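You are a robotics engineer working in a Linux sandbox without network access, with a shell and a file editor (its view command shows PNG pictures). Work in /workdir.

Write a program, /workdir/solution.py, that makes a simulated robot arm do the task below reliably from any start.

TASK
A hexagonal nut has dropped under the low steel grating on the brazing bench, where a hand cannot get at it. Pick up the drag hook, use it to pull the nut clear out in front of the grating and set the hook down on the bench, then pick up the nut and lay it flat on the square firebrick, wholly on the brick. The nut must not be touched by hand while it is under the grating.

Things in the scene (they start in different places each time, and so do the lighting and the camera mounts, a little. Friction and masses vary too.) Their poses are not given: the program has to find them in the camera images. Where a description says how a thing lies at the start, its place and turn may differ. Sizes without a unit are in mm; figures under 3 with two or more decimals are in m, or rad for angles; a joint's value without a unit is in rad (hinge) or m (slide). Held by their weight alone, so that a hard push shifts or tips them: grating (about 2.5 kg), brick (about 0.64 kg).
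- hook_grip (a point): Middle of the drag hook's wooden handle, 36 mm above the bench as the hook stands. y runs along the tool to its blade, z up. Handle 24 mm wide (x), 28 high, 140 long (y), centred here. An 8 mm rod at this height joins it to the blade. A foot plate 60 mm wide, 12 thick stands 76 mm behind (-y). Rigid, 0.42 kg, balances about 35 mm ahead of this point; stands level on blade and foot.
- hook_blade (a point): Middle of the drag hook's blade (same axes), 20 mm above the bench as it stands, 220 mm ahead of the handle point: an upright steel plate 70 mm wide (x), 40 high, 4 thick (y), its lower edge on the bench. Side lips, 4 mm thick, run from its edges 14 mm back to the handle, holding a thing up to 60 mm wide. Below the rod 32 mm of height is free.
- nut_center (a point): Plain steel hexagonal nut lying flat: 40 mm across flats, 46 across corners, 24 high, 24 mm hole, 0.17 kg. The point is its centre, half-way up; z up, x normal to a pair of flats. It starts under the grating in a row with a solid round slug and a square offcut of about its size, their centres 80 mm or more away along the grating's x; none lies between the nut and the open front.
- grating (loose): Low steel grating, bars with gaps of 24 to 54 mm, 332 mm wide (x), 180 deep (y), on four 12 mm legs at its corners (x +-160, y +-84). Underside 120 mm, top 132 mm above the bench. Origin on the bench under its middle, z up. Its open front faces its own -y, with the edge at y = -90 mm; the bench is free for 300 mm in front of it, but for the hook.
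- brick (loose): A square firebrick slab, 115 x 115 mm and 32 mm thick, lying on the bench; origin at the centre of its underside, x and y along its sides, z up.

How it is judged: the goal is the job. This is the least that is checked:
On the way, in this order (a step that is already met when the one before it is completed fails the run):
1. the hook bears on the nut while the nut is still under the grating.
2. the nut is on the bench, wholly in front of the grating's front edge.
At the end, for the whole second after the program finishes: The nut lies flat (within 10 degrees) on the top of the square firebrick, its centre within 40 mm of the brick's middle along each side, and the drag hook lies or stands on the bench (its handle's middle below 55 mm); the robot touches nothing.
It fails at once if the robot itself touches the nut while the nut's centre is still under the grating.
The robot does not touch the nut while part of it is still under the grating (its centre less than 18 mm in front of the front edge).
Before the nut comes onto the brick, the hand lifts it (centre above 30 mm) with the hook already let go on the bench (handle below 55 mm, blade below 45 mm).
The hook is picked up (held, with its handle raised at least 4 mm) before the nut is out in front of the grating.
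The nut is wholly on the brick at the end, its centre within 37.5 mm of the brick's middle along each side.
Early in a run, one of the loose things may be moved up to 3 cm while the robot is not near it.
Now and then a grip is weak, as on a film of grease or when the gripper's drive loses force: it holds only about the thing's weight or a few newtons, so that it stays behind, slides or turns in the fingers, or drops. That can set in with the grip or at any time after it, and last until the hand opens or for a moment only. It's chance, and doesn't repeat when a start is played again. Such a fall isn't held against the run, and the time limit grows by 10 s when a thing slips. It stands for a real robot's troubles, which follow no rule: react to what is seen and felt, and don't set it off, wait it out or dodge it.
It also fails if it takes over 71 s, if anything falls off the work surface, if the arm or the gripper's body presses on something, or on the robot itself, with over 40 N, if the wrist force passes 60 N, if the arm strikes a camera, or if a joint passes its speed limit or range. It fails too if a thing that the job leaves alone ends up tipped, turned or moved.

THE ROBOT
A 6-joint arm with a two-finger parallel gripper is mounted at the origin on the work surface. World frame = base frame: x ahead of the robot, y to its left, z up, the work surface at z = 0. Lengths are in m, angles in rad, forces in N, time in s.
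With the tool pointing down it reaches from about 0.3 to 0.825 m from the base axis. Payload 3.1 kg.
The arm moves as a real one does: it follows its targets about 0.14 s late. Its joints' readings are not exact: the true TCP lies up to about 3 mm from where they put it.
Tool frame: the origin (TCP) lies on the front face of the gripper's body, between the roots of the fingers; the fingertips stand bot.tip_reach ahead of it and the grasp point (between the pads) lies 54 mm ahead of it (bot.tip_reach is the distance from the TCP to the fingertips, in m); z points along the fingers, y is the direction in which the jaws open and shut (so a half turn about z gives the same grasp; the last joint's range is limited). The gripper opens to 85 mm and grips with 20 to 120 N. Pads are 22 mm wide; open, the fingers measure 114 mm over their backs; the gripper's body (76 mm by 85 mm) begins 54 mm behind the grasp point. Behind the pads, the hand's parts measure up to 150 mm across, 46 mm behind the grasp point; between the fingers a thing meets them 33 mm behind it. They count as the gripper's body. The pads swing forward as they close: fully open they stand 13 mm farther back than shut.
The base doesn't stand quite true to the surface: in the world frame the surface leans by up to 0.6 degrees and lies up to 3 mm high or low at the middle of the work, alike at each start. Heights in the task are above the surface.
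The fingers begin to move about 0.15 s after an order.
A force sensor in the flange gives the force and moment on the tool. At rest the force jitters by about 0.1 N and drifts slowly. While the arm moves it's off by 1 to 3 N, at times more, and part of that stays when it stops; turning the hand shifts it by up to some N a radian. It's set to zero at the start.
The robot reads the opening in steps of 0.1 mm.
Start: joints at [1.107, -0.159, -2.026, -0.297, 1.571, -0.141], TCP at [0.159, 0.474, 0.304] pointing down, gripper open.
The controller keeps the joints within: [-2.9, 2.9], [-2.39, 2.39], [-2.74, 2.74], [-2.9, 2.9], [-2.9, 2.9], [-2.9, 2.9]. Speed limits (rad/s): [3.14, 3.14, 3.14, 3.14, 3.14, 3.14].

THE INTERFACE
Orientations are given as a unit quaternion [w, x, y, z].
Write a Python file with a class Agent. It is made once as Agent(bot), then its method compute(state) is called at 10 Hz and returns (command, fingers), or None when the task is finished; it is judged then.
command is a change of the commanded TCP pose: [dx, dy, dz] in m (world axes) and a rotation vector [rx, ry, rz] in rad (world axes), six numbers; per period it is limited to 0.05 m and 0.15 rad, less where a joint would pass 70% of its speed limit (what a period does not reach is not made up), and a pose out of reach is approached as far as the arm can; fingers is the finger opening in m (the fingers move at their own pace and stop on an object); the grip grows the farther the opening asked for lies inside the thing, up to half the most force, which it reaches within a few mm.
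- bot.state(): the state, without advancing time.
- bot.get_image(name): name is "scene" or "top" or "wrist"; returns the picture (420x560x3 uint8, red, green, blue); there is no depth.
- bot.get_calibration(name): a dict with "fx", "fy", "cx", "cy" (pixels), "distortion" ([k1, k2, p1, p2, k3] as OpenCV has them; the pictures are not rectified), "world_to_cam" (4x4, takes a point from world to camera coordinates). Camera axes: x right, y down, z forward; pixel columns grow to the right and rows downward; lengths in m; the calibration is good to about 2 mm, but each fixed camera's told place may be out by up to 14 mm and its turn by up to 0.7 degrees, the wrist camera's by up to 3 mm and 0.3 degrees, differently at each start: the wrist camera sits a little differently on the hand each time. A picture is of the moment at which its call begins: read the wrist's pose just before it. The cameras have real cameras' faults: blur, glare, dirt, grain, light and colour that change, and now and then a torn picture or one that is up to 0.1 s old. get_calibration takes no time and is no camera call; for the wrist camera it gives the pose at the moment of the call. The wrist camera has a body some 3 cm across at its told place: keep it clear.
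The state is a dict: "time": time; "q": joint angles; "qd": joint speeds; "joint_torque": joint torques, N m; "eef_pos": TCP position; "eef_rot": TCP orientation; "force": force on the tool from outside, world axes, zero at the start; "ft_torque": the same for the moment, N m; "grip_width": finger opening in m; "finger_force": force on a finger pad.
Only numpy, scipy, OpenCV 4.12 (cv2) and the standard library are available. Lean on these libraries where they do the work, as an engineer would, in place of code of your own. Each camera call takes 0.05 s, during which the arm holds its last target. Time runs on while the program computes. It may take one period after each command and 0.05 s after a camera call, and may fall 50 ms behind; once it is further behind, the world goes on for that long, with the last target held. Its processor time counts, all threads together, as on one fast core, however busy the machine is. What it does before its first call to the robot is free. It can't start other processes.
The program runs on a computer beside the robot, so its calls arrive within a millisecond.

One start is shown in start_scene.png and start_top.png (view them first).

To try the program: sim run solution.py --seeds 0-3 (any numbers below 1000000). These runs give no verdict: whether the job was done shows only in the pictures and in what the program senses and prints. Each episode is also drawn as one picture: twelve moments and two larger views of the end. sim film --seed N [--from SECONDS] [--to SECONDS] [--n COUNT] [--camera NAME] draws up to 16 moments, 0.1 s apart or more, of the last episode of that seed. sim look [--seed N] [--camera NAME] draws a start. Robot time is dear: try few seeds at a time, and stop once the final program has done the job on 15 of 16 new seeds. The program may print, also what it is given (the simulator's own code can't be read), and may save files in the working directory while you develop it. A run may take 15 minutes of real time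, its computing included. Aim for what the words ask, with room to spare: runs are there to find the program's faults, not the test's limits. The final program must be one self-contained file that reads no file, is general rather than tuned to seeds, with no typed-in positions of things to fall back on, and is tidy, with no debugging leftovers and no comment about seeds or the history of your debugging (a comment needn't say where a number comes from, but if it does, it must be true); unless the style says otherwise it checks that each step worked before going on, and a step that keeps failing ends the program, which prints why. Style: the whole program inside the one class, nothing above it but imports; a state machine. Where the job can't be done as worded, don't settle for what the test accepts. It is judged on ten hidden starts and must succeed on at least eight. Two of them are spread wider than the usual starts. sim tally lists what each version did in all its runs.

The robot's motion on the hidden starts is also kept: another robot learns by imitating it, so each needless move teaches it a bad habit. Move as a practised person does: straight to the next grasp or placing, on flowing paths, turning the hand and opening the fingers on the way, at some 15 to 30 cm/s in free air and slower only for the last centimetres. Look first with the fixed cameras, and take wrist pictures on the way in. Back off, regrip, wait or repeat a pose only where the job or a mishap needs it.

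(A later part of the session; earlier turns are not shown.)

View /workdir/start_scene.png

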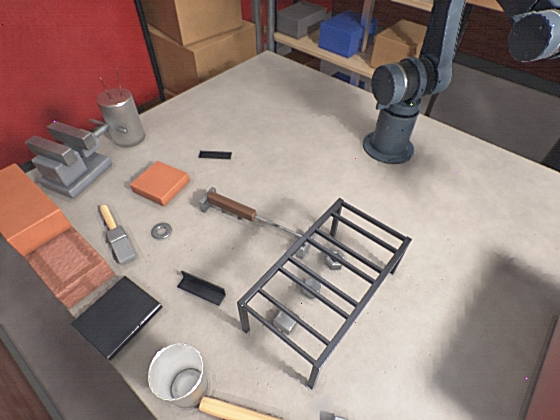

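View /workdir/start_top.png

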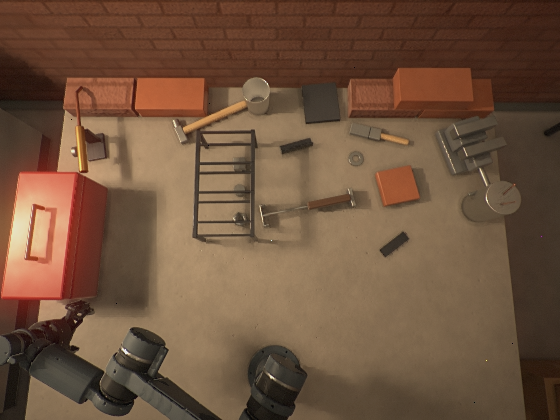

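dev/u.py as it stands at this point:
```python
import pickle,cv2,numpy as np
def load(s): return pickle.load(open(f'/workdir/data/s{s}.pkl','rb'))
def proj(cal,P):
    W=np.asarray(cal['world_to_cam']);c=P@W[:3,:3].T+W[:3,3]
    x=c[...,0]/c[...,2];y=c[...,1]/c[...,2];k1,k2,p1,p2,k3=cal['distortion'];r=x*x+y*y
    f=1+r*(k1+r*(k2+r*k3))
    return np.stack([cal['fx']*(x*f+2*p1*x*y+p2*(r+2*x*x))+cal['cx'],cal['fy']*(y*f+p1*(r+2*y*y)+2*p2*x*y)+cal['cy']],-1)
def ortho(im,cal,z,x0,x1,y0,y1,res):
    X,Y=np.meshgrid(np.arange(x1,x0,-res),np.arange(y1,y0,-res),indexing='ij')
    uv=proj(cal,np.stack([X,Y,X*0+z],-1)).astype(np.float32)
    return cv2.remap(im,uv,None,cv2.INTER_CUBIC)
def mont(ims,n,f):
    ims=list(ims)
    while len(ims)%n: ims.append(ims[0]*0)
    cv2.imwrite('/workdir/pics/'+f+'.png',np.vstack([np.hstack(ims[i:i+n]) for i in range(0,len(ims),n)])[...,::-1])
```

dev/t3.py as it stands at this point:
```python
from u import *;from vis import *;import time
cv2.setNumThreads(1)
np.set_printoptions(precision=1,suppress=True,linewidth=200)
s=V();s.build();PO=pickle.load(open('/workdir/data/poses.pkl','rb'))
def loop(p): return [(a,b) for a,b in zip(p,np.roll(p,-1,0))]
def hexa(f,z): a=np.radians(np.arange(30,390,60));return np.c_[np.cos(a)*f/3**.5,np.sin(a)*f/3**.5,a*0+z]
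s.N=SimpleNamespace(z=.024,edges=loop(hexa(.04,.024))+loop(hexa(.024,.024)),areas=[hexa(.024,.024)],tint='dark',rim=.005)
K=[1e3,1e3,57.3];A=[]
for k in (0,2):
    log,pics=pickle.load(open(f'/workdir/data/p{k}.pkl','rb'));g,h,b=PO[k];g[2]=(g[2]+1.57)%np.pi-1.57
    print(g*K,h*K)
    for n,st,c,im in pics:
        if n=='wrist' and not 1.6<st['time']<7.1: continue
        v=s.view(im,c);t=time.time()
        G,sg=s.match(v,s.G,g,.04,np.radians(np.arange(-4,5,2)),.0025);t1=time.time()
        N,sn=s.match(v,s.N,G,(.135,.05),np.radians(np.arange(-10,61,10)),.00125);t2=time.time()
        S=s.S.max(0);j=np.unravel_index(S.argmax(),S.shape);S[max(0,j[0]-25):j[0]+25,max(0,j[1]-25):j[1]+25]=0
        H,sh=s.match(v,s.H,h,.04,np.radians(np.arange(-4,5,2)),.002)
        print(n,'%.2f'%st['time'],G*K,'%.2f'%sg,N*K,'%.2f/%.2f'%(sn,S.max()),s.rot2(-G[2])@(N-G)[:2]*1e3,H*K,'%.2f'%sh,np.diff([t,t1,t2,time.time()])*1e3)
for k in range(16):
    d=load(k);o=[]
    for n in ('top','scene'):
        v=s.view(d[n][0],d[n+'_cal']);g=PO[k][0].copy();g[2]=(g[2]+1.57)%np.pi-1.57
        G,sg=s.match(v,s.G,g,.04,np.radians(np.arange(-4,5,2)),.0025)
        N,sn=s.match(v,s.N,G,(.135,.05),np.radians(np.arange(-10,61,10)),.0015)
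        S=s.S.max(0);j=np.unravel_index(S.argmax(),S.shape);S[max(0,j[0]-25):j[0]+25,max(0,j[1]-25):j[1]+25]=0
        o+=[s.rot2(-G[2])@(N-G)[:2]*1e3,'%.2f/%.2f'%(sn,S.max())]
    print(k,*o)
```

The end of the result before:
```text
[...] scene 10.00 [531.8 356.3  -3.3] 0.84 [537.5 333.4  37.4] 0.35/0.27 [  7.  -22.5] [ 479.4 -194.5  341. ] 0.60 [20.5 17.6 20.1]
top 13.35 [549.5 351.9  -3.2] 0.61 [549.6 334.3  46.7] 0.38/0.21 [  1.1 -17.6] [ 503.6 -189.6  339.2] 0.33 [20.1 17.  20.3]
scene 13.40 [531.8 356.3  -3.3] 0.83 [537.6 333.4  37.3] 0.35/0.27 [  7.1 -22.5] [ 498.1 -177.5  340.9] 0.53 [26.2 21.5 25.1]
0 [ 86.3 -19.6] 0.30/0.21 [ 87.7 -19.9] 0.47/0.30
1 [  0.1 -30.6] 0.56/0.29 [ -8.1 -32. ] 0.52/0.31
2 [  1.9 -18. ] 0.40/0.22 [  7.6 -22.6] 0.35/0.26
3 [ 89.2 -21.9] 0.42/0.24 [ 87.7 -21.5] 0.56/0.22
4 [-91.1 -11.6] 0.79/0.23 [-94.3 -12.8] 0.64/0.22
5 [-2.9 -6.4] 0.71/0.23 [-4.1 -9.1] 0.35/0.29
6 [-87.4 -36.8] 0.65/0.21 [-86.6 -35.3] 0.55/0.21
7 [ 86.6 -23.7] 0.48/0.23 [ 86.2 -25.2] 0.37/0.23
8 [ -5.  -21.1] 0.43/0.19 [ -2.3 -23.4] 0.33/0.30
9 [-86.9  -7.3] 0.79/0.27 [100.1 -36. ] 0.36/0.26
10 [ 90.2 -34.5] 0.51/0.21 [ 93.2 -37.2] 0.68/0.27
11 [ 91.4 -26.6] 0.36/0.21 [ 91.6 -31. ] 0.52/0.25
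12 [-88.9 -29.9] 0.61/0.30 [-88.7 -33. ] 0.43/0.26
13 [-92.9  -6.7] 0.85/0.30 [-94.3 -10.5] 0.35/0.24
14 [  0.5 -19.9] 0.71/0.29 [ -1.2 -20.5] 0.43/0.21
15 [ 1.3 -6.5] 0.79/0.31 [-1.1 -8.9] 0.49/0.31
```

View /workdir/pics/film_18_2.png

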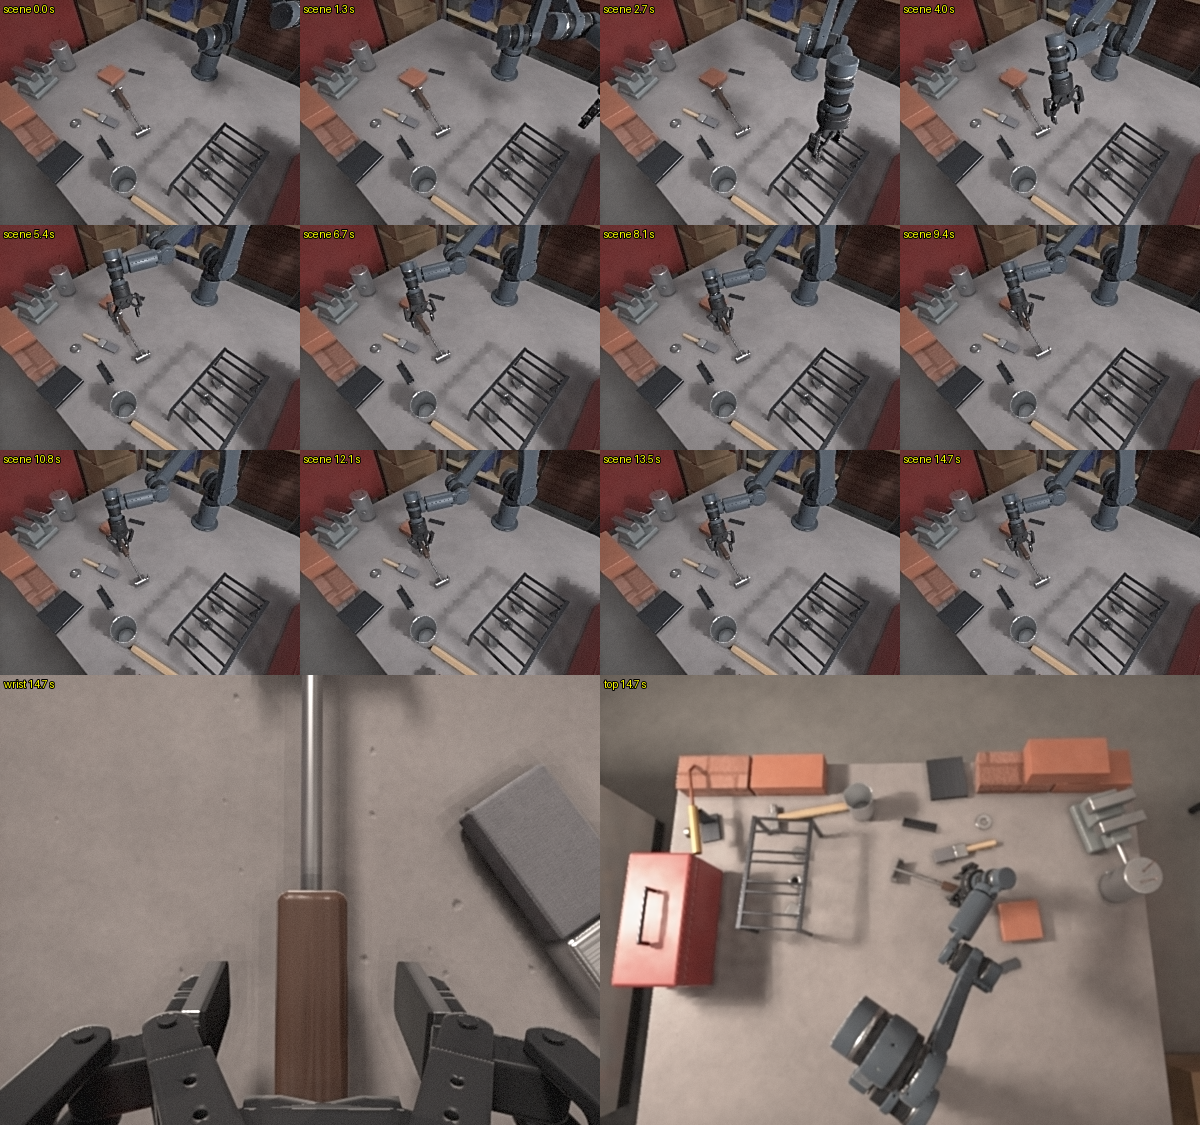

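```bash
cd /workdir; cat > solution.py <<'E'
"""Drag a nut out from under a grating with a hook, then lay it on a firebrick."""
from collections import Counter
from types import SimpleNamespace

import cv2
import numpy as np
from scipy.spatial.transform import Rotation


class Agent:
    """State machine: each state is a method `_on_<name>` that is called once a period.

    look > survey > reach_hook > grip_hook > insert > pull > park > release_hook >
    reach_nut > grip_nut > carry > release_nut > inspect > done

    After a mishap, lay_down, seek_hook and seek_nut lead back into this chain.

    A thing's pose is (x, y, yaw). The hand's pose is (x, y, z, yaw, tilt) of the grasp
    point: at zero yaw the jaws shut along world x, and tilt swings the fingers toward +y.
    """

    PERIOD = 0.1
    START_TCP = (0.159, 0.474, 0.304)   # the commanded pose that the first command changes
    GRASP_DEPTH = 0.054                 # TCP to grasp point
    TILT = np.radians(20)               # leans the hand and its camera away from the grating
    TURN_ARM = 0.2                      # path length that one radian of turning counts as
    FAST, MEDIUM, SLOW = 0.28, 0.15, 0.06
    ACCELERATION = 0.8
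    MAX_TRIES = 4

    FRONT = -0.090                      # front edge in the grating's frame
    BLADE, NOSE, BALANCE = 0.220, 0.070, 0.035   # along the hook, from the handle's middle
    BRICK_TOP = 0.032

    HOOK_GRASP_Z, NUT_GRASP_Z = 0.036, 0.024
    HOOK_OPENING, NUT_OPENING = 0.062, 0.070
    HOOK_LIFT, NUT_LIFT = 0.048, 0.066
    DRAG_PITCH = np.radians(-7)         # blade down, so that the foot passes over clutter
    DRAG_GAP = 0.005                    # blade above the bench while pulling
    BEHIND_NUT = 0.048                  # nut's centre to where the blade comes down
    PULL_OUT = 0.075                    # nut's centre in front of the edge after the pull
    NUT_FREE = 0.045                    # least such distance at which the hand takes the nut

    def __init__(self, bot):
        cv2.setNumThreads(1)
        self.bot = bot
        self.shapes = self._build_shapes()
        self.phase, self.ticks, self.tries = "look", 0, Counter()
        self.state = None
        self.fingers = 0.085
        self.target = self.commanded = self.path = None
        self.velocity, self.clock = np.zeros(5), 0.0
        self.camera_shift = {"top": np.zeros(2), "scene": np.zeros(2)}
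        self.grating = self.hook = self.nut = self.brick = None
        self.clutter = None
        self.sightings, self.grating_sightings = [], []
        self.aim = self.force_before = self.hold = None
        self.nut_base = 0.0             # height of what the nut lies on
        self.hook_was_dropped = False

    def compute(self, state):
        self.state = state
        if self.target is None:
            self._start_motion()
        while self.phase not in ("done", "failed"):
            following = getattr(self, "_on_" + self.phase)()
            if following is None:
                self.ticks += 1
                return self._advance(), self.fingers
            self.phase, self.ticks, self.sightings = following, 0, []
        return None

    def _fail(self, reason):
        print(f"Giving up at {self.state['time']:.1f} s: {reason}.")
        return "failed"

    def _retry(self, phase, reason):
        """Go to `phase` to mend a mishap, unless that mishap keeps coming back."""
        self.tries[reason] += 1
        if self.tries[reason] >= self.MAX_TRIES:
            return self._fail(f"{reason}, {self.MAX_TRIES} times")
        print(f"{self.state['time']:.1f} s: {reason}; trying again.")
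        return phase

    # ------------------------------------------------------------------ states: the hook

    def _on_look(self):
        """Find everything with the fixed cameras."""
        if self.ticks == 0 and self._find_all():
            return "survey"
        if self.ticks > 0:
            return self._retry("look", "the fixed cameras do not show all the things")

    def _on_survey(self):
        """Head for the hook in an arc over the grating and measure the nut on the way."""
        if self.ticks == 0:
            above = self._raised(self._hook_grasp(), 0.11)
            inward = self.nut[:2] * (1 - 0.04 / np.linalg.norm(self.nut[:2]))
            over = [*inward, 0.22, (self.target[3] + 2 * above[3]) / 3, 0.7 * self.TILT]
            self._plan((over, 1.25 * self.FAST, 0.15), (above, 1.25 * self.FAST, 0))
            self.grating_sightings = []
        hand = self._hand()
        if np.linalg.norm(hand[:2] - self.nut[:2]) < 0.17:
            view = self._picture("wrist")
            grating = self._match([view], "grating", self.grating, 0.05, np.arange(-6, 7, 3), 0.003)
            if grating.score > 0.25:
                self.grating_sightings.append(grating)
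            nut = self._match([view], "nut", self.grating, (0.15, 0.07), np.arange(0, 60, 10), 0.0014)
            if nut.score > 0.35:
                self.sightings.append(nut)
        elif self.grating_sightings or self._arrived():
            nut = self._agreed(self.sightings, 60)
            if nut is not None:
                self.nut = nut
            if self.grating_sightings:
                self.grating = np.median([seen.pose for seen in self.grating_sightings], axis=0)
            self._align_camera("scene")
            return "reach_hook"

    def _on_reach_hook(self):
        """Come down on the handle, steered by the wrist camera."""
        if self.ticks == 0:
            self.fingers, self.aim = self.HOOK_OPENING, None
            self._plan((self._raised(self._hook_grasp(), 0.07), self.FAST, 0))
        hand = self._hand()
        if self.aim is None or hand[2] > 0.10:
            if np.linalg.norm(hand[:2] - self._hook_grasp()[:2]) < 0.12:
                self._sight("nose", self.hook, 0.06, np.arange(-12, 13, 4), 0.0012, 0.5)
            hook = self._agreed(self.sightings[-4:])
            if hook is not None:
                self.hook = hook
                self._steer_down(self._hook_grasp(), 0.045)
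        if self.aim is None:
            if self._arrived(0.4):
                return self._retry("seek_hook", "the hook is not where it was expected")
        elif self._pressing(10):
            return self._retry("seek_hook", "the fingers met something on the way to the hook")
        elif self._arrived():
            return "grip_hook"

    def _on_grip_hook(self):
        """Shut on the handle; meanwhile see whether anything has been moved."""
        if self.ticks == 0:
            self.fingers = 0.0
        if self.ticks == 1:
            self._refresh()
        if self.ticks < 2 or not (self._gripping(0.018, 0.030) or self.ticks > 8):
            return None
        handle = self._handle_in_hand() if self._gripping(0.018, 0.030) else None
        if handle is None:
            return self._retry("seek_hook", "the grip on the hook failed")
        self.hold = SimpleNamespace(handle=handle, width=self.state["grip_width"], doubts=0,
                                    reach=handle[0] + self.BLADE - self.NOSE)
        return "park" if self._nut_is_free() else "insert"

    def _on_insert(self):
        """Lift the hook, pass the blade over the nut and bring it down behind it."""
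        if self.ticks == 0:
            nut_x, nut_y = self._local(self.grating, self.nut[:2])
            blade_x, blade_y = self._local(self.grating, self._blade()[:2])
            behind = (nut_x, nut_y + self.BEHIND_NUT)
            if self.FRONT - (behind[1] - self.hold.reach) < 0.03:
                return self._retry("lay_down", "the nut lies too deep for this grip on the hook")
            legs = [(self._lifted_hook(), self.MEDIUM, 0.03)]
            if blade_y < self.FRONT - 0.04 or abs(blade_x) > 0.105:
                legs.append((self._blade_at((nut_x, self.FRONT - 0.025), self.HOOK_LIFT), self.FAST, 0.04))
            legs += [(self._blade_at(behind, self.HOOK_LIFT), 0.8 * self.FAST, 0.015),
                     (self._blade_at(behind, 0.015, self.DRAG_PITCH), self.MEDIUM, 0)]
            # A hook picked up after a fall may sit askew, so its blade feels for the bench.
            gap, speed = (-0.025, 0.03) if self.hook_was_dropped else (self.DRAG_GAP, self.SLOW)
            self._plan(*legs, (self._blade_at(behind, gap, self.DRAG_PITCH), speed, 0))
            self.force_before = self._wrench()
            self.aim = self._world(self.grating, behind)
        if self._hook_slipped():
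            return self._retry("lay_down", "the hook slipped in the fingers")
        if self._snagged():
            return self._retry("lay_down", "the hook caught on something")
        blade = self._blade()
        if np.linalg.norm(blade[:2] - self.aim) > 0.01 or blade[2] > 0.036:
            self.force_before[5] = self._wrench()[5]
        elif self._wrench()[5] - self.force_before[5] > 0.4:
            if blade[2] > 0.016:
                self._refresh()
                return self._retry("insert", "the blade came down on something")
            self.aim = blade[2] + self.DRAG_GAP
            return "pull"
        if self._arrived():
            self.aim = self.DRAG_GAP
            return "pull"

    def _on_pull(self):
        """Draw the nut straight out through the open front."""
        if self.ticks == 0:
            nut_x, nut_y = self._local(self.grating, self.nut[:2])
            stops = ((nut_y + self.BEHIND_NUT - 0.008, 0.08), (nut_y + 0.018, 0.08),
                     (self.FRONT - self.PULL_OUT + 0.023, self.MEDIUM))
            self._plan(*[(self._blade_at((nut_x, y), self.aim, self.DRAG_PITCH), speed, 0.005)
                         for y, speed in stops])
        if self._hook_slipped():
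            return self._retry("lay_down", "the hook slipped in the fingers")
        if self._snagged():
            return self._retry("lay_down", "the hook caught on something")
        if self._arrived(0.1):
            nut_x = self._local(self.grating, self.nut[:2])[0]
            self.nut[:2] = self._world(self.grating, (nut_x, self.FRONT - self.PULL_OUT))
            return "park"

    def _on_park(self):
        """Lift the blade off the nut and stand the hook on a free patch beside it."""
        if self.ticks == 0:
            self.hook = self._parking_place()
            off_nut = self._lifted_hook()
            off_nut[:2] += self._turn(off_nut[3]) @ (0, 0.010)
            grasp = self._world(self.hook, (0, self.BLADE - self.hold.reach))
            self.aim = np.array([*grasp, self.HOOK_GRASP_Z, self.hook[2], self.TILT])
            self._plan((off_nut, self.MEDIUM, 0.018),
                       (self._raised(self.aim, self.HOOK_LIFT), self.FAST, 0.025),
                       (self._raised(self.aim, 0.008), self.MEDIUM, 0), (self.aim, self.SLOW, 0))
        if np.linalg.norm(self.target[:2] - self.aim[:2]) > 0.005:
            if self._hook_slipped():
                return self._retry("lay_down", "the hook slipped in the fingers")
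            self.force_before = self._wrench()
        elif not self.sightings:
            self.sightings.append(self._refresh())
            if not self._nut_is_free():
                return self._retry("insert", "the pull left the nut under the grating")
        if self._pressing(7):
            self._halt()
        if self._arrived():
            return "release_hook"

    def _on_release_hook(self):
        self.fingers = self.NUT_OPENING
        if self.state["grip_width"] > 0.030:
            return "reach_nut"
        if self.ticks > 15:
            return self._fail("the fingers do not open")

    # ------------------------------------------------------------------- states: the nut

    def _on_reach_nut(self):
        """Rise, cross to the nut and come down on a pair of its flats."""
        if self.ticks == 0:
            self.fingers, self.aim = self.NUT_OPENING, None
            above = self._raised(self._nut_grasp(), 0.07)
            self._plan(*self._rise_to(0.095), (above, self.FAST, 0))
        hand = self._hand()
        if hand[2] > 0.075 and (self.aim is None or np.linalg.norm(hand[:2] - self.nut[:2]) > 0.03):
            self._sight("nut", self.nut, 0.045, np.arange(-30, 30, 7.5), 0.001, 0.5, self.nut_base)
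            nut = self._agreed(self.sightings[-3:], 60)
            if nut is not None:
                self.nut = nut
                if not self._nut_is_free():
                    return self._retry("seek_hook", "the pull left the nut under the grating")
                self._steer_down(self._nut_grasp(), 0.055)
        if self.aim is None:
            if self._arrived(0.4):
                return self._retry("seek_nut", "the nut is not where it was expected")
        elif self._pressing(10):
            return self._retry("seek_nut", "the fingers met something on the way to the nut")
        elif self._arrived():
            return "grip_nut"

    def _on_grip_nut(self):
        """Shut on the nut; meanwhile see whether the brick has been moved."""
        if self.ticks == 0:
            self.fingers = 0.0
        if self.ticks == 1:
            views = [self._picture("top"), self._picture("scene")]
            seen = max((self._match([view], "brick", self.brick, 0.06, np.arange(-20, 21, 5), 0.003)
                        for view in views), key=lambda match: match.score)
            if seen.score > 0.6:
                self.brick = seen.pose
        if self.ticks > 1 and self._gripping(0.035, 0.048):
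            return "carry"
        if self.ticks > 8:
            return self._retry("seek_nut", "the grip on the nut failed")

    def _on_carry(self):
        """Carry the nut to the middle of the brick and lower it until it rests there."""
        if self.ticks == 0:
            # The hand turns with the arm's swing, which keeps the last joint off its limit.
            swing = np.arctan2(self.brick[1], self.brick[0]) - np.arctan2(self.target[1], self.target[0])
            self.aim = np.array([*self.brick[:2], self.NUT_GRASP_Z + self.BRICK_TOP,
                                 self.target[3] + 0.7 * swing, self.TILT])
            self.aim[3] = min(self.aim[3], self._most_yaw(self.aim[:2]))
            self._plan(*self._rise_to(self.NUT_GRASP_Z + self.NUT_LIFT), *self._set_down_legs())
        hand = self._hand()
        if self.state["grip_width"] < 0.033:
            self.nut[:2] = hand[:2]
            return self._retry("seek_nut", "the nut slipped out of the fingers")
        distance = np.linalg.norm(hand[:2] - self.aim[:2])
        if 0.02 < distance < 0.075 and len(self.sightings) < 2:
            self._sight("brick", self.brick, 0.04, np.arange(-8, 9, 4), 0.002, 0.35)
            brick = self._agreed(self.sightings, tolerance=0.008)
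            if brick is not None:
                self.brick = brick
                if np.linalg.norm(brick[:2] - self.aim[:2]) > 0.004:
                    self.aim[:2] = brick[:2]
                    self._plan(*self._set_down_legs())
        if distance > 0.02:
            self.force_before = self._wrench()
        elif self._pressing(5):
            self._halt()
        if self._arrived(0.1):
            self.nut[:2] = hand[:2]
            return "release_nut"

    def _on_release_nut(self):
        self.fingers = self.NUT_OPENING
        if self.state["grip_width"] > 0.048:
            return "inspect"
        if self.ticks > 15:
            return self._fail("the fingers do not open")

    def _on_inspect(self):
        """Withdraw upward and see that the nut lies flat, well within the brick."""
        if self.ticks == 0:
            self._plan((self._raised(self.target, 0.06), self.FAST, 0))
        if self._hand()[2] > 0.08:
            self._sight("nut", self.nut, 0.04, np.arange(0, 60, 7.5), 0.001, 0.5, self.BRICK_TOP)
        if self.sightings and self._arrived():
            self.nut = self.sightings[-1].pose
            if self._nut_is_placed():
                return "done"
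        if self._arrived(0.3):
            return self._retry("seek_nut", "the nut does not lie flat in the middle of the brick")

    # ------------------------------------------------------------------- states: mishaps

    def _on_lay_down(self):
        """Stand the hook down where it is, if it is still between the fingers."""
        if self.ticks == 0:
            self._halt()
            hand = self._hand()
            self.hook = np.array([*self._world(hand[[0, 1, 3]], (0, self.hold.reach - self.BLADE)), hand[3]])
            self.force_before = self._wrench()
            self._plan(([*hand[:2], self.HOOK_GRASP_Z + 0.002, hand[3], self.TILT], 0.08, 0))
        if self.state["grip_width"] < 0.015 or self._pressing(6) or self._arrived():
            self._halt()
            return "seek_hook"

    def _on_seek_hook(self):
        """Let go, rise and find the hook again."""
        if self.ticks == 0:
            self.fingers, self.aim, self.hook_was_dropped = self.HOOK_OPENING, None, True
        if self.aim is None:
            if self.state["grip_width"] > 0.035 or self.ticks > 8:
                self.aim = self._raised(self._hook_grasp(), 0.075)
                self._plan(*self._rise_to(self.aim[2]), (self.aim, self.FAST, 0))
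        elif self._arrived():
            self._sight("nose", self.hook, 0.08, np.arange(-30, 31, 5), 0.0015, 0.45)
            hook = self._agreed(self.sightings)
            if hook is not None:
                self.hook = hook
                self._refresh()
                return "reach_hook"
            if self._arrived(0.4):
                hook = self._find_hook([self._picture("scene"), self._picture("top")], self.hook[:2], 0.2)
                self.hook = hook.pose
                return self._retry("seek_hook", "the wrist camera does not show the hook")

    def _on_seek_nut(self):
        """Let go, rise and find the nut again, on the bench or on the brick."""
        if self.ticks == 0:
            self.fingers = self.NUT_OPENING
            x, y = self._local(self.grating, self.nut[:2])
            spot = self._world(self.grating, (x, min(y, self.FRONT - self.PULL_OUT)))
            self.aim = np.array([*spot, 0.15, min(self.target[3], self._most_yaw(spot)), self.TILT])
            self._plan(*self._rise_to(0.10), (self.aim, self.FAST, 0))
        if not self._arrived():
            return None
        view, turns = self._picture("wrist"), np.arange(0, 60, 10)
        on_bench = self._match([view], "nut", self.aim[[0, 1, 3]], (0.17, 0.15), turns, 0.0014)
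        on_brick = self._match([view], "nut", self.brick, 0.06, turns, 0.0014, self.BRICK_TOP)
        best = max(on_bench, on_brick, key=lambda match: match.score)
        if best.score > 0.5:
            self.nut, self.nut_base = best.pose, self.BRICK_TOP if best is on_brick else 0.0
            if best is on_brick and self._nut_is_placed():
                return "done"
            return "reach_nut" if self._nut_is_free() else "seek_hook"
        if self._arrived(0.2):
            views = [self._picture("top"), self._picture("scene")]
            self.nut = self._match(views, "nut", self.nut, 0.25, turns, 0.002).pose
            if not self._nut_is_free():
                return self._retry("seek_hook", "the pull left the nut under the grating")
            return self._retry("seek_nut", "the nut is nowhere to be seen lying flat")

    # ---------------------------------------------------------------- grasps and places

    def _hook_grasp(self):
        """At the balance point, or farther back if the nut lies deep under the grating."""
        depth = self._local(self.grating, self.nut[:2])[1] - self.FRONT
        along = np.clip(self.BLADE - self.BEHIND_NUT - depth - 0.045, -0.005, self.BALANCE)
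        point = self._world(self.hook, (0, along))
        yaw = min(self._wrap(self.hook[2], 360), self._most_yaw(point))
        return np.array([*point, self.HOOK_GRASP_Z, yaw, self.TILT])

    def _nut_grasp(self):
        """Across the pair of flats that needs little turning and leaves the fingers room."""
        def cost(yaw):
            outline = [(x, y) for x in (-0.05, -0.035, 0.035, 0.05) for y in (-0.012, 0.015)]
            fingers = self._world([*self.nut[:2], yaw], outline)
            gaps = [self._gap(fingers, self.hook, (0, -0.005), (0.014, 0.077)),
                    self._gap(fingers, self.hook, (0, -0.076), (0.030, 0.006)),
                    self._gap(fingers, self.hook, (0, 0.145), (0.004, 0.075)),
                    self._gap(fingers, self.hook, (0, 0.213), (0.035, 0.009))]
            if self.nut_base == 0:
                gaps.append(self._gap(fingers, self.brick, (0, 0), (0.0575, 0.0575)))
            return abs(yaw - (self.grating[2] - 0.15)) + 200 * max(0, 0.006 - min(gaps))

        nearest = self.grating[2] + self._wrap(self.nut[2] - self.grating[2], 60)
        yaws = [yaw for yaw in nearest + np.radians([-120, -60, 0, 60])
                if yaw < self._most_yaw(self.nut[:2])]
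        yaw = min(yaws, key=lambda yaw: cost(yaw) + 0.5 * abs(yaw - self.path.poses[-1, 3]))
        return np.array([*self.nut[:2], self.nut_base + self.NUT_GRASP_Z, yaw, self.TILT])

    def _parking_place(self):
        """The nearest pose for the hook that is free of clutter and leaves room at the nut."""
        outline = [(x, y) for y, half in ((-0.085, 0.03), (-0.06, 0.03), (-0.02, 0.015), (0.02, 0.04),
                                          (0.05, 0.04), (0.09, 0.005), (0.13, 0.005), (0.17, 0.005),
                                          (0.21, 0.035)) for x in (-half, 0, half)]
        nut_x, nut_y = self._local(self.grating, self.nut[:2])
        blade_y = min(nut_y + 0.04, self.FRONT - 0.025)
        options = []
        for side in (-0.14, -0.12, -0.10, 0.10, 0.12, 0.14):
            for turn in np.radians(np.arange(-24, 25, 8)):
                yaw = self.grating[2] + turn
                blade = self._world(self.grating, (nut_x + side, blade_y))
                pose = np.array([*self._world([*blade, yaw], (0, -self.BLADE)), yaw])
                points = self._world(pose, outline)
                grasp = self._world(pose, (0, self.BALANCE))
                cost = (np.linalg.norm(grasp - self.target[:2]) + 0.15 * abs(turn)
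                        + 0.1 * np.sum(self.clutter(points))
                        + 20 * max(0, 0.04 - self._gap(points, self.brick, (0, 0), (0.0575, 0.0575)))
                        + 20 * max(0, 0.06 - np.linalg.norm(points - self.nut[:2], axis=1).min())
                        + 5 * max(0, yaw - self._most_yaw(grasp))
                        + 2 * max(0, abs(np.linalg.norm(grasp) - 0.53) - 0.17))
                options.append((cost, pose))
        return min(options, key=lambda option: option[0])[1]

    def _set_down_legs(self):
        return ((self._raised(self.aim, self.NUT_LIFT - self.BRICK_TOP), self.FAST, 0.04),
                (self._raised(self.aim, 0.006), self.MEDIUM, 0), (self.aim, self.SLOW, 0))

    def _most_yaw(self, point):
        """Largest yaw of the tilted hand that keeps the last joint within its range."""
        return np.arctan2(point[1], point[0]) + 0.87

    def _nut_is_free(self):
        return self._local(self.grating, self.nut[:2])[1] < self.FRONT - self.NUT_FREE

    def _nut_is_placed(self):
        return np.abs(self._local(self.brick, self.nut[:2])).max() < 0.028

    def _blade_at(self, point, height, pitch=0.0):
        """Hand pose that puts the blade's lower edge at a point of the grating's frame."""
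        back, up = self._turn(pitch) @ (-self.hold.reach, self.HOOK_GRASP_Z)
        grasp = self._world(self.grating, (point[0], point[1] + back))
        return np.array([*grasp, height + up, self.grating[2], self.TILT + pitch])

    def _blade(self):
        """Where the lower edge of the held hook's blade is."""
        hand = self._hand()
        ahead, up = self._turn(hand[4] - self.TILT) @ (self.hold.reach, -self.HOOK_GRASP_Z)
        return np.array([*self._world(hand[[0, 1, 3]], (0, ahead)), hand[2] + up])

    def _lifted_hook(self):
        return np.array([*self.target[:2], self.HOOK_GRASP_Z + self.HOOK_LIFT, self.target[3], self.TILT])

    # ----------------------------------------------------------------------------- touch

    def _wrench(self):
        """Force, then moment; the moment's last entry is the one about the jaws' axis."""
        jaws = np.array([np.cos(self.target[3]), np.sin(self.target[3]), 0])
        moment = self.state["ft_torque"]
        return np.array([*self.state["force"], 0, 0, moment @ jaws])

    def _pressing(self, limit):
        return self.state["force"][2] - self.force_before[2] > limit

    def _snagged(self):
        return np.linalg.norm(self.state["force"][:2] - self.force_before[:2]) > 12

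    def _gripping(self, least, most):
        return least < self.state["grip_width"] < most and self.state["finger_force"] > 15

    def _hook_slipped(self):
        """True once the handle has left the fingers or twice seems to have shifted in them."""
        hold = self.hold
        if abs(self.state["grip_width"] - hold.width) > 0.004:
            return True
        weak = self.state["finger_force"] < 15
        if weak or hold.doubts or self.ticks % 4 == 3:
            handle = self._handle_in_hand()
            shifted = handle is None or np.any(np.abs(handle - hold.handle) > (0.0015, 0.0012))
            hold.doubts = hold.doubts + 1 if shifted or weak else 0
        return hold.doubts >= 2

    # ---------------------------------------------------------------------------- motion

    def _start_motion(self):
        hand = self._hand()
        self.target = np.array([*self.START_TCP[:2], self.START_TCP[2] - self.GRASP_DEPTH, hand[3], 0.0])
        self.commanded = self._tcp_pose(self.target)
        self._halt(self.target)

    def _hand(self):
        """The hand's measured pose."""
        axes = Rotation.from_quat(self.state["eef_rot"], scalar_first=True).as_matrix()
        return np.array([*(self.state["eef_pos"] + self.GRASP_DEPTH * axes[:, 2]),
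                         np.arctan2(axes[1, 1], axes[0, 1]), np.arctan2(axes[2, 0], -axes[2, 2])])

    def _tcp_pose(self, hand):
        turn = Rotation.from_euler("ZXZY", [0, 0, 0, 0][:0] or [0, 0, 0]) if False else (
            Rotation.from_euler("ZX", hand[3:]) * Rotation.from_matrix([[0, 1, 0], [1, 0, 0], [0, 0, -1]]))
        return hand[:3] - turn.apply([0, 0, self.GRASP_DEPTH]), turn

    @staticmethod
    def _raised(hand, height):
        return np.asarray(hand) + (0, 0, height, 0, 0)

    def _rise_to(self, height):
        """The leg, if one is needed, that goes straight up to a height."""
        rise = height - self.target[2]
        return [(self._raised(self.target, rise), self.FAST, 0.04)] if rise > 0.005 else []

    def _steer_down(self, grasp, clearance):
        """Lead the path down onto a grasp from above, unless it already ends there."""
        if self.aim is None or np.abs((grasp - self.aim) * (1, 1, 1, 0.05, 0)).max() > 0.002:
            self.aim, self.force_before = grasp, self._wrench()
            height = min(clearance + 0.01, max(clearance, self.target[2] - grasp[2] - 0.01))
            self._plan((self._raised(grasp, height), self.FAST, 0.05),
                       (self._raised(grasp, 0.01), self.MEDIUM, 0), (grasp, self.SLOW, 0))

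    def _plan(self, *legs):
        """Lay a timed path through legs (pose, speed, corner radius), from the present motion."""
        scale = np.array([1, 1, 1, self.TURN_ARM, self.TURN_ARM])
        speed_now = np.linalg.norm(self.velocity * scale)
        if speed_now > 0.07:
            legs = ((self.target + 0.08 * self.velocity, max(speed_now, legs[0][1]), 0.03),) + legs
        corners = [self.target * scale] + [np.asarray(leg[0]) * scale for leg in legs]
        points, limits = [corners[0]], [speed_now]
        for i, (_, speed, radius) in enumerate(legs, 1):
            start = end = corners[i]
            if i < len(legs):
                before, after = points[-1] - corners[i], corners[i + 1] - corners[i]
                start = corners[i] + before * min(radius / (np.linalg.norm(before) + 1e-9), 0.95)
                end = corners[i] + after * min(radius / (np.linalg.norm(after) + 1e-9), 0.5)
            line = np.linspace(points[-1], start, int(np.linalg.norm(start - points[-1]) / 0.002) + 2)[1:]
            points += list(line)
            limits += [speed] * len(line)
            if np.linalg.norm(end - start) > 1e-5:
                t = np.linspace(0, 1, int(np.linalg.norm(end - start) / 0.002) + 4)[1:, None]
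                points += list((1 - t) ** 2 * start + 2 * t * (1 - t) * corners[i] + t ** 2 * end)
                limits += list(speed + (legs[i][1] - speed) * t[:, 0])
        points, speeds = np.array(points), np.array(limits)
        steps = np.diff(points, axis=0)
        lengths = np.linalg.norm(steps, axis=1) + 1e-9
        bends = np.linalg.norm(np.diff(steps / lengths[:, None], axis=0), axis=1)
        radii = np.maximum(0.5 * (lengths[1:] + lengths[:-1]), 0.002) / (bends + 1e-9)
        speeds[1:-1] = np.minimum(speeds[1:-1], np.sqrt(1.6 * self.ACCELERATION * radii))
        speeds[-1] = 0
        gains = 2 * self.ACCELERATION * lengths
        for i in range(len(gains)):
            speeds[i + 1] = min(speeds[i + 1], np.sqrt(speeds[i] ** 2 + gains[i]))
        for i in reversed(range(len(gains))):
            speeds[i] = min(speeds[i], np.sqrt(speeds[i + 1] ** 2 + gains[i]))
        times = np.cumsum(lengths / np.maximum(0.5 * (speeds[1:] + speeds[:-1]), 0.02))
        self.path, self.clock = SimpleNamespace(times=np.r_[0, times], poses=points / scale), 0.0

    def _halt(self, pose=None):
        """End the path at a pose, by default where the hand is."""
        self.target = self._hand() if pose is None else pose
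        self.path = SimpleNamespace(times=np.array([-self.PERIOD]), poses=self.target[None])
        self.velocity, self.clock = np.zeros(5), 0.0

    def _arrived(self, for_at_least=0.0):
        return self.clock >= self.path.times[-1] + for_at_least - 1e-6

    def _advance(self):
        """Go one period along the path and return the command for it."""
        def at(time):
            return np.array([np.interp(time, self.path.times, column) for column in self.path.poses.T])

        self.clock += self.PERIOD
        self.target = at(self.clock)
        self.velocity = (at(self.clock + 0.01) - self.target) / 0.01
        (position, turn), (old_position, old_turn) = self._tcp_pose(self.target), self.commanded
        step, spin = position - old_position, (turn * old_turn.inv()).as_rotvec()
        share = 1 / max(1, np.linalg.norm(step) / 0.045, np.linalg.norm(spin) / 0.14)
        self.commanded = old_position + share * step, Rotation.from_rotvec(share * spin) * old_turn
        return share * np.r_[step, spin]

    # -------------------------------------------------------------------- finding things

    def _find_all(self):
        """Search the whole work area, and bring the two fixed cameras into agreement."""
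        self.camera_shift = {"top": np.zeros(2), "scene": np.zeros(2)}
        views = top, scene = self._picture("top"), self._picture("scene")
        middle, reach = np.array([0.53, 0.0]), (0.27, 0.58)
        grating, grating_poses = self._confirm(views, "grating", self._candidates(
            top, "grating", middle, reach, np.arange(-90, 90, 5), 2))
        for view, pose in zip(views, grating_poses):
            self.camera_shift[view.name] = pose[:2] - grating.pose[:2]
            self._shift_view(view, self.camera_shift[view.name])
        hook = self._find_hook(views, middle, reach)
        brick, _ = self._confirm(views, "brick", self._candidates(
            top, "brick", middle, reach, np.arange(0, 90, 10), 2))
        self.grating, self.hook, self.brick = grating.pose, hook.pose, brick.pose
        if self._local(self.grating, self.hook[:2])[1] > 0:      # the hook lies before the open front
            self.grating[2] = self._wrap(self.grating[2] + np.pi, 360)
        self.nut = self._match(views, "nut", self.grating, (0.14, 0.06), np.arange(0, 60, 10), 0.0015).pose
        self.clutter = self._map_clutter(top)
        return min(grating.score, hook.score, brick.score) > 0.4

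    def _find_hook(self, views, centre, reach):
        candidates = self._candidates(views[0], "hook", centre, reach, np.arange(0, 360, 8), 6)
        return self._confirm(views, "hook", candidates)[0]

    def _candidates(self, view, name, centre, reach, turns, count):
        """The best few separate poses of a coarse, wide search."""
        found = self._match([view], name, [*centre, 0], reach, turns, 0.005)
        scores, poses = found.scores.copy(), []
        for _ in range(count):
            turn, row, column = np.unravel_index(scores.argmax(), scores.shape)
            poses.append(found.pose_at((turn, row, column)))
            near = np.abs(self._wrap(np.radians(turns - turns[turn]), 360)) < np.pi / 2
            scores[near, max(row - 16, 0):row + 17, max(column - 16, 0):column + 17] = -1
        return poses

    def _confirm(self, views, name, candidates):
        """The candidate that fits best in all the views, and its pose in each of them."""
        fits = [[self._match([view], name, pose, 0.045, np.arange(-6, 7, 3), 0.003) for view in views]
                for pose in candidates]
        best = max(fits, key=lambda matches: sum(match.score for match in matches))
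        poses = [match.pose for match in best]
        return SimpleNamespace(pose=np.mean(poses, axis=0), score=np.mean([m.score for m in best])), poses

    def _align_camera(self, name):
        """Take a picture and correct that fixed camera so that it shows the grating in its place."""
        view = self._picture(name)
        seen = self._match([view], "grating", self.grating, 0.06, np.arange(-4, 5, 2), 0.003)
        if seen.score > 0.3:
            self.camera_shift[name] = self.camera_shift[name] + seen.pose[:2] - self.grating[:2]
            self._shift_view(view, seen.pose[:2] - self.grating[:2])
        return view

    def _refresh(self):
        """Follow the grating and the nut with the fixed cameras, should they have moved."""
        scene = self._picture("scene")
        seen = self._match([scene], "grating", self.grating, 0.045, np.arange(-9, 10, 3), 0.003)
        if seen.score > 0.5 and np.abs((seen.pose - self.grating) * (1, 1, 0.12)).max() > 0.005:
            self.grating = seen.pose
        views = [scene, self._align_camera("top")]
        area = [*self._world(self.grating, (0, -0.06)), self.grating[2]]
        nut = self._match(views, "nut", area, (0.14, 0.135), np.arange(0, 60, 10), 0.002)
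        if nut.score > max(0.3, nut.score_near(self.nut[:2], 0.009) + 0.07):
            self.nut = nut.pose
        return nut

    def _sight(self, name, pose, reach, turns, resolution, least, base=0.0):
        """Take a wrist picture and note the thing in it, if it shows well enough."""
        seen = self._match([self._picture("wrist")], name, pose, reach, turns, resolution, base)
        if seen.score > least:
            self.sightings.append(seen)

    def _agreed(self, sightings, symmetry=360, tolerance=0.005):
        """Mean of the strongest group of two or more like sightings: torn or stale ones drop out."""
        groups = [[other for other in sightings if np.linalg.norm(other.pose[:2] - one.pose[:2]) < tolerance]
                  for one in sightings]
        groups = [group for group in groups if len(group) > 1]
        if not groups:
            return None
        group = max(groups, key=lambda group: sum(seen.score ** 2 for seen in group))
        poses = np.array([seen.pose for seen in group])
        poses[:, 2] = poses[-1, 2] + self._wrap(poses[:, 2] - poses[-1, 2], symmetry)
        return np.average(poses, axis=0, weights=[seen.score ** 2 for seen in group])

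    def _handle_in_hand(self):
        """How far the handle's front end stands ahead of the grasp point, and how wide it looks."""
        self.state = self.bot.state()
        view, hand = self._picture("wrist", masked=False), self._hand()
        level = np.eye(4)
        level[:3, :3] = Rotation.from_euler("ZX", [hand[3], hand[4] - self.TILT]).as_matrix()
        level[:3, 3] = hand[:3]
        self._move_view(view, level)
        step, middle = 0.0004, 0.054
        image, _ = self._rectify(view, 0.013, np.array([0, middle, 0]), (65, 100), step)
        logs = np.log(cv2.GaussianBlur(image.astype(np.float32), (0, 0), 1) + 12)
        red = logs[..., 0] - logs[..., 1]
        wood = np.median(red[:20, 50:81])
        bench = np.median(np.hstack([red[25:, :15], red[25:, -15:]]))
        if wood - bench < 0.08:
            return None

        def extent(profile):
            share = (profile - bench) / (wood - bench)
            return step * np.clip(2 * share - 0.5, 0, 1).sum()

        length = extent(np.median(red[:, 43:88], axis=1))
        rows = max(int((length - 0.005) / step), 8)
        return np.array([middle - 100.5 * step + length, extent(red[:rows].mean(axis=0))])

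    def _map_clutter(self, view):
        """A function that tells, from 0 to 1, how sure it is that something lies near each point."""
        step, half = 0.004, np.array([110, 110])
        frame = np.array([*self._world(self.grating, (0, -0.3)), self.grating[2]])
        image, _ = self._rectify(view, 0.01, frame, half, step)
        logs = np.log(cv2.GaussianBlur(image.astype(np.float32), (0, 0), 0.8) + 12)
        slope = np.hypot(cv2.Sobel(logs, -1, 1, 0), cv2.Sobel(logs, -1, 0, 1)).mean(axis=2) / 8
        things = np.clip((slope - 2 * np.median(slope) - 0.025) / 0.05, 0, 1)
        for outline in (self._box(-30, 30, -90, 230, 0), self._box(-52, 52, 190, 240, 0),
                        self._box(-48, 48, -100, -55, 0)):
            corners = self._local(frame, self._world(self.hook, outline[:, :2])) / step + half
            cv2.fillConvexPoly(things, np.round(corners).astype(np.int32), 0)
        things = cv2.blur(cv2.dilate(cv2.blur(things, (3, 3)), np.ones((9, 9), np.uint8)), (5, 5))

        def near(points):
            cells = np.clip(np.round(self._local(frame, points) / step + half), 0, 2 * half).astype(int)
            return things[cells[:, 1], cells[:, 0]]

        return near

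    # ------------------------------------------------- matching shapes against pictures

    def _build_shapes(self):
        """Each shape: its upper edges, and the areas that are redder or darker than their rim."""
        def loop(corners):
            return list(zip(corners, np.roll(corners, -1, axis=0)))

        def line(*ends):
            return tuple(np.reshape(ends, (2, 3)) * 1e-3)

        def hexagon(flats):
            angles = np.radians(np.arange(30, 360, 60))
            return np.c_[np.cos(angles) * flats / 3 ** 0.5, np.sin(angles) * flats / 3 ** 0.5, [0.024] * 6]

        def shape(height, edges, areas, tint, rim):
            return SimpleNamespace(height=height, edges=np.array(edges), areas=areas, tint=tint, rim=rim)

        bars = [self._box(x - 3, x + 3, -84, 84, 128) for x in (-160, -120, -60, -30, 30, 60, 120, 160)]
        bars += [self._box(-166, 166, y - 6, y + 6, 130) for y in (-84, 84)]
        handle, brick = self._box(-12, 12, -70, 70, 48), self._box(-57.5, 57.5, -57.5, 57.5, 32)
        hook = (loop(handle) + loop(self._box(-30, 30, -82, -70, 40))
                + [line(x, 70, 36, x, 218, 36) for x in (-4, 4)]
                + [line(-35, y, 40, 35, y, 40) for y in (218, 222)]
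                + [line(x, 204, 40, x, 222, 40) for x in (-35, 35)])
        nose = ([line(x, 30, 48, x, 70, 48) for x in (-12, 12)] + [line(-12, 70, 49, 12, 70, 49)] * 2
                + [line(x, 70, 36, x, 105, 36) for x in (-4, 4)])
        return {
            "grating": shape(0.130, sum(map(loop, bars), []), bars, "dark", 0.012),
            "hook": shape(0.044, hook, [handle], "red", 0.016),
            "nose": shape(0.048, nose, [self._box(-12, 12, 45, 70, 49)], "red", 0.008),
            "brick": shape(0.032, loop(brick), [brick], "red", 0.020),
            "nut": shape(0.024, loop(hexagon(0.040)) + loop(hexagon(0.024)), [hexagon(0.024)], "dark", 0.005),
        }

    def _picture(self, name, masked=True):
        calibration = self.bot.get_calibration(name)
        view = SimpleNamespace(
            name=name, image=self.bot.get_image(name), distortion=np.asarray(calibration["distortion"], float),
            matrix=np.array([[calibration["fx"], 0, calibration["cx"]],
                             [0, calibration["fy"], calibration["cy"]], [0, 0, 1]]),
            world_to_cam=np.array(calibration["world_to_cam"], float))
        view.usable = np.full(view.image.shape[:2], 255, np.uint8)
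        self._shift_view(view, self.camera_shift.get(name, np.zeros(2)))
        if name == "wrist" and masked:
            # The fingers fill the lower corners and the palm the lowest rows.
            gap = int(10 + 1400 * self.state["grip_width"])
            view.usable[255:, :294 - gap] = view.usable[255:, 294 + gap:] = view.usable[392:] = 0
        return view

    def _shift_view(self, view, shift):
        frame = np.eye(4)
        frame[:2, 3] = shift
        self._move_view(view, frame)

    @staticmethod
    def _move_view(view, frame):
        view.world_to_cam = view.world_to_cam @ frame
        view.eye = np.linalg.inv(view.world_to_cam)[:3, 3]

    def _rectify(self, view, height, pose, half, step):
        """The level plane at a height around a pose, seen from above, and where it is visible."""
        plane = np.zeros((4, 3))
        plane[:2, :2] = self._turn(pose[2]) * step
        plane[:, 2] = [*(pose[:2] - plane[:2, :2] @ half), height, 1]
        maps = cv2.initUndistortRectifyMap(
            view.matrix, view.distortion, np.eye(3), np.linalg.inv((view.world_to_cam @ plane)[:3]),
            (2 * int(half[0]) + 1, 2 * int(half[1]) + 1), cv2.CV_32FC1)
        pixels_per_step = step * view.matrix[0, 0] / np.linalg.norm(view.eye - (*pose[:2], height))
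        image = view.image
        if pixels_per_step > 1.3:
            image = cv2.GaussianBlur(image, (0, 0), 0.4 * pixels_per_step)
        return (cv2.remap(image, *maps, cv2.INTER_LINEAR, borderMode=cv2.BORDER_REPLICATE),
                cv2.remap(view.usable, *maps, cv2.INTER_NEAREST) > 0)

    @staticmethod
    def _features(image, visible, tint, step):
        """Edge direction (two channels, blind to the sign of the contrast) and tint."""
        logs = np.log(cv2.GaussianBlur(image.astype(np.float32), (0, 0), 0.9) + 12)
        dx, dy = cv2.Sobel(logs, -1, 1, 0, scale=1 / 8), cv2.Sobel(logs, -1, 0, 1, scale=1 / 8)
        mean = np.full((1, 3), 1 / 3, np.float32)
        xx, yy, xy = (cv2.transform(product, mean) for product in (dx * dx, dy * dy, dx * dy))
        slope = np.sqrt(xx + yy) + 1e-6
        sample = (slice(None, None, 3),) * 2
        shown = visible[sample] if visible[sample].any() else ...
        weight = visible / (slope * (slope + 0.025 + 2 * np.median(slope[sample][shown])))
        if tint == "red":
            red = logs[..., 0] - logs[..., 1]
            amount = (red - np.percentile(red[sample][shown], 30)) / 0.3
        else:
            size = int(0.03 / step) | 1
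            amount = cv2.morphologyEx(cv2.transform(logs, mean), cv2.MORPH_BLACKHAT,
                                      np.ones((size, size), np.uint8)) / 0.5
        channels = (xx - yy) * weight, 2 * xy * weight, np.clip(amount, 0, 1) * visible
        return [channel.astype(np.float32) for channel in channels]

    def _template(self, shape, eye, turn, step):
        """The features that a turned shape would show to a camera at `eye`, and their origin."""
        def flatten(points):
            spread = (eye[2] - shape.height) / (eye[2] - points[..., 2:])
            return (eye[:2] + (points[..., :2] @ self._turn(turn).T - eye[:2]) * spread) / step

        ends = flatten(shape.edges)
        origin = np.floor(ends.min(axis=(0, 1)) - shape.rim / step - 1).astype(int)
        width, height = np.ceil(ends.max(axis=(0, 1)) + shape.rim / step + 2).astype(int) - origin
        spans = ends[:, 1] - ends[:, 0]
        lengths = np.hypot(*spans.T)
        counts = np.ceil(1.5 * lengths).astype(int)
        edge = np.repeat(np.arange(len(counts)), counts)
        along = (np.arange(len(edge)) - (np.cumsum(counts) - counts)[edge] + 0.5) / counts[edge]
        points = ends[edge, 0] + spans[edge] * along[:, None] - origin
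        cells, rest = points.astype(int), points % 1
        corners = [(0, 0), (1, 0), (0, 1), (1, 1)]
        index = np.concatenate([(cells + corner) @ (1, width) for corner in corners])
        weights = np.array([np.abs(1 - rest - corner).prod(axis=1) for corner in corners])
        weights *= (lengths / counts)[edge] / lengths.sum()
        doubled = 2 * np.arctan2(spans[edge, 1], spans[edge, 0])
        channels = [np.bincount(index, (-weights * part).ravel(), width * height).reshape(height, width)
                    for part in (np.cos(doubled), np.sin(doubled))]
        area = np.zeros((height, width), np.uint8)
        for corners in shape.areas:
            outline = np.round(16 * (flatten(corners) - origin)).astype(np.int32)
            cv2.fillConvexPoly(area, outline, 255, cv2.LINE_AA, 4)
        size = 2 * int(shape.rim / step) + 1
        rim = cv2.dilate(area, np.ones((size, size), np.uint8)) - area
        channels.append(0.5 * (area / area.sum() - rim / rim.sum()))
        return [channel.astype(np.float32) for channel in channels], origin

    def _match(self, views, name, pose, reach, turns, step, base=0.0):
        """Best fit of a shape lying at height `base`, within `reach` and `turns` (degrees) of a pose."""
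        shape, pose, turns = self.shapes[name], np.array(pose, float), np.radians(turns)
        reach = (np.broadcast_to(reach, 2) / step).astype(int)
        scores = np.zeros((len(turns), 2 * reach[1] + 1, 2 * reach[0] + 1), np.float32)
        for view in views:
            eye = np.array([*self._local(pose, view.eye[:2]), view.eye[2] - base])
            templates = [self._template(shape, eye, turn, step) for turn in turns]
            half = reach + np.max([np.maximum(-origin, origin + channels[0].shape[::-1])
                                   for channels, origin in templates], axis=0)
            image, visible = self._rectify(view, base + shape.height, pose, half, step)
            features = self._features(image, visible, shape.tint, step)
            for layer, (channels, origin) in zip(scores, templates):
                low = half + origin - reach
                high = low + 2 * reach + channels[0].shape[::-1]
                fit = sum(cv2.matchTemplate(feature[low[1]:high[1], low[0]:high[0]], channel, cv2.TM_CCORR)
                          for feature, channel in zip(features, channels))
                if len(views) > 1:      # the views need not agree to the last step
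                    fit = cv2.dilate(fit, np.ones((3, 3), np.uint8))
                layer += fit / len(views)

        def pose_at(index):
            fine = np.array(index, float)
            for axis, unit in enumerate(np.eye(3, dtype=int)):
                if 0 < index[axis] < scores.shape[axis] - 1:
                    low, middle, high = (scores[tuple(index + k * unit)] for k in (-1, 0, 1))
                    fine[axis] += np.clip(0.5 * (low - high) / min(low - 2 * middle + high, -1e-9), -0.5, 0.5)
            return np.array([*self._world(pose, (fine[:0:-1] - reach) * step),
                             pose[2] + np.interp(fine[0], range(len(turns)), turns)])

        def score_near(point, radius):
            column, row = self._local(pose, point) / step + reach
            rows, columns = np.indices(scores.shape[1:])
            return scores[:, np.hypot(rows - row, columns - column) * step < radius].max(initial=0)

        return SimpleNamespace(pose=pose_at(np.unravel_index(scores.argmax(), scores.shape)),
                               score=float(scores.max()), scores=scores, pose_at=pose_at, score_near=score_near)

    # -------------------------------------------------------------------- plane geometry

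    @staticmethod
    def _turn(angle):
        return np.array([[np.cos(angle), -np.sin(angle)], [np.sin(angle), np.cos(angle)]])

    @staticmethod
    def _wrap(angle, period_degrees):
        period = np.radians(period_degrees)
        return (angle + period / 2) % period - period / 2

    @staticmethod
    def _box(x0, x1, y0, y1, z):
        """Corners, in m, of a level rectangle given in mm."""
        return np.array([[x0, y0, z], [x1, y0, z], [x1, y1, z], [x0, y1, z]]) * 1e-3

    def _world(self, pose, points):
        return np.asarray(points) @ self._turn(pose[2]).T + pose[:2]

    def _local(self, pose, points):
        return (np.asarray(points) - pose[:2]) @ self._turn(pose[2])

    def _gap(self, points, pose, centre, half):
        """Least distance of points from a rectangle fixed to a pose; negative inside it."""
        return (np.abs(self._local(pose, points) - centre) - half).max(axis=1).min()
E
python3 - <<'E'
s=open('/workdir/solution.py').read()
s=s.replace('''        turn = Rotation.from_euler("ZXZY", [0, 0, 0, 0][:0] or [0, 0, 0]) if False else (
            Rotation.from_euler("ZX", hand[3:]) * Rotation.from_matrix([[0, 1, 0], [1, 0, 0], [0, 0, -1]]))
''','''        turn = Rotation.from_euler("ZX", hand[3:]) * Rotation.from_matrix([[0, 1, 0], [1, 0, 0], [0, 0, -1]])
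''')
s=s.replace('''        """Force, then moment; the moment's last entry is the one about the jaws' axis."""
        jaws = np.array([np.cos(self.target[3]), np.sin(self.target[3]), 0])
        moment = self.state["ft_torque"]
        return np.array([*self.state["force"], 0, 0, moment @ jaws])''','''        """The force on the tool, followed by the moment about the jaws' axis."""
        jaws = np.array([np.cos(self.target[3]), np.sin(self.target[3]), 0])
        return np.array([*self.state["force"], self.state["ft_torque"] @ jaws])''')
s=s.replace('force_before[5]','force_before[3]').replace('_wrench()[5]','_wrench()[3]')
open('/workdir/solution.py','w').write(s)
E
cat > dev/t4.py <<'E'
import sys;sys.path.insert(0,'/workdir')
from u import *;from solution import Agent;import time
from scipy.spatial.transform import Rotation
np.set_printoptions(precision=1,suppress=True,linewidth=200);K=[1e3,1e3,57.3]
class Bot:
    def __init__(s,d): s.d=d
    def get_image(s,n): return s.d[n][0]
    def get_calibration(s,n): return s.d[n+'_cal']
    def state(s): return s.d['st']
A=[]
for k in range(16):
    d=load(k);a=Agent(Bot(d));a.state=d['st'];a._start_motion();t=time.time();ok=a._find_all();t=time.time()-t
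    t1=time.time();n=a._refresh();t1=time.time()-t1
    S=n.scores.max(0);j=np.unravel_index(S.argmax(),S.shape);S[max(0,j[0]-15):j[0]+15,max(0,j[1]-15):j[1]+15]=0
    nx=a._local(a.grating,a.nut[:2]);print(k,ok,'%.2f %.3f'%(t,t1),a.grating*K,a.hook*K,a.brick*K,nx*1e3,'%.2f/%.2f'%(n.score,S.max()))
    a.nut[:2]=a._world(a.grating,(nx[0],-.165));a.target[:2]=a._world(a.grating,(nx[0],-.142-.185));p=a._parking_place()
    v=a._picture('top');f=np.array([*a._world(a.grating,(0,-.3)),a.grating[2]]);im,_=a._rectify(v,.01,f,(175,160),.002)
    X,Y=np.meshgrid(np.arange(-175,176),np.arange(-160,161));c=a.clutter(a._world(f,np.c_[X.ravel(),Y.ravel()]*.002)).reshape(X.shape)
    im[...,2]=np.clip(im[...,2]+c*200,0,255)
    for e in a.shapes['hook'].edges: q=(a._local(f,a._world(p,e[:,:2]))/.002+(175,160)).astype(int);cv2.line(im,tuple(q[0]),tuple(q[1]),(0,255,0))
    cv2.circle(im,tuple((a._local(f,a.nut[:2])/.002+(175,160)).astype(int)),11,(255,255,0));A.append(im[::-1])
mont(A,4,'a')
for k in (0,2):
    log,pics=pickle.load(open(f'/workdir/data/p{k}.pkl','rb'));d=load(k);a=Agent(Bot(d));a.state=d['st'];a._find_all();a.TILT=np.radians(22)
    for n,st,c,im in pics:
        if n=='wrist' and st['time']>3.8:
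            a.bot=Bot({'wrist':[im],'wrist_cal':c,'st':st});a.state=st;h=a._hand()
            m=a._match([a._picture('wrist')],'nose',a.hook,.06,np.arange(-12,13,4),.0012)
            hh=a._handle_in_hand() if st['finger_force']>5 else None
            print('%.2f'%st['time'],h*[1e3,1e3,1e3,57.3,57.3],m.pose*K,'%.2f'%m.score,None if hh is None else (hh*1e4),'q6 %.2f yaw-az %.2f'%(st['q'][5],h[3]-np.arctan2(h[1],h[0])))
    print(log[-1][1]*57.3)
E
python3 dev/t4.py
```

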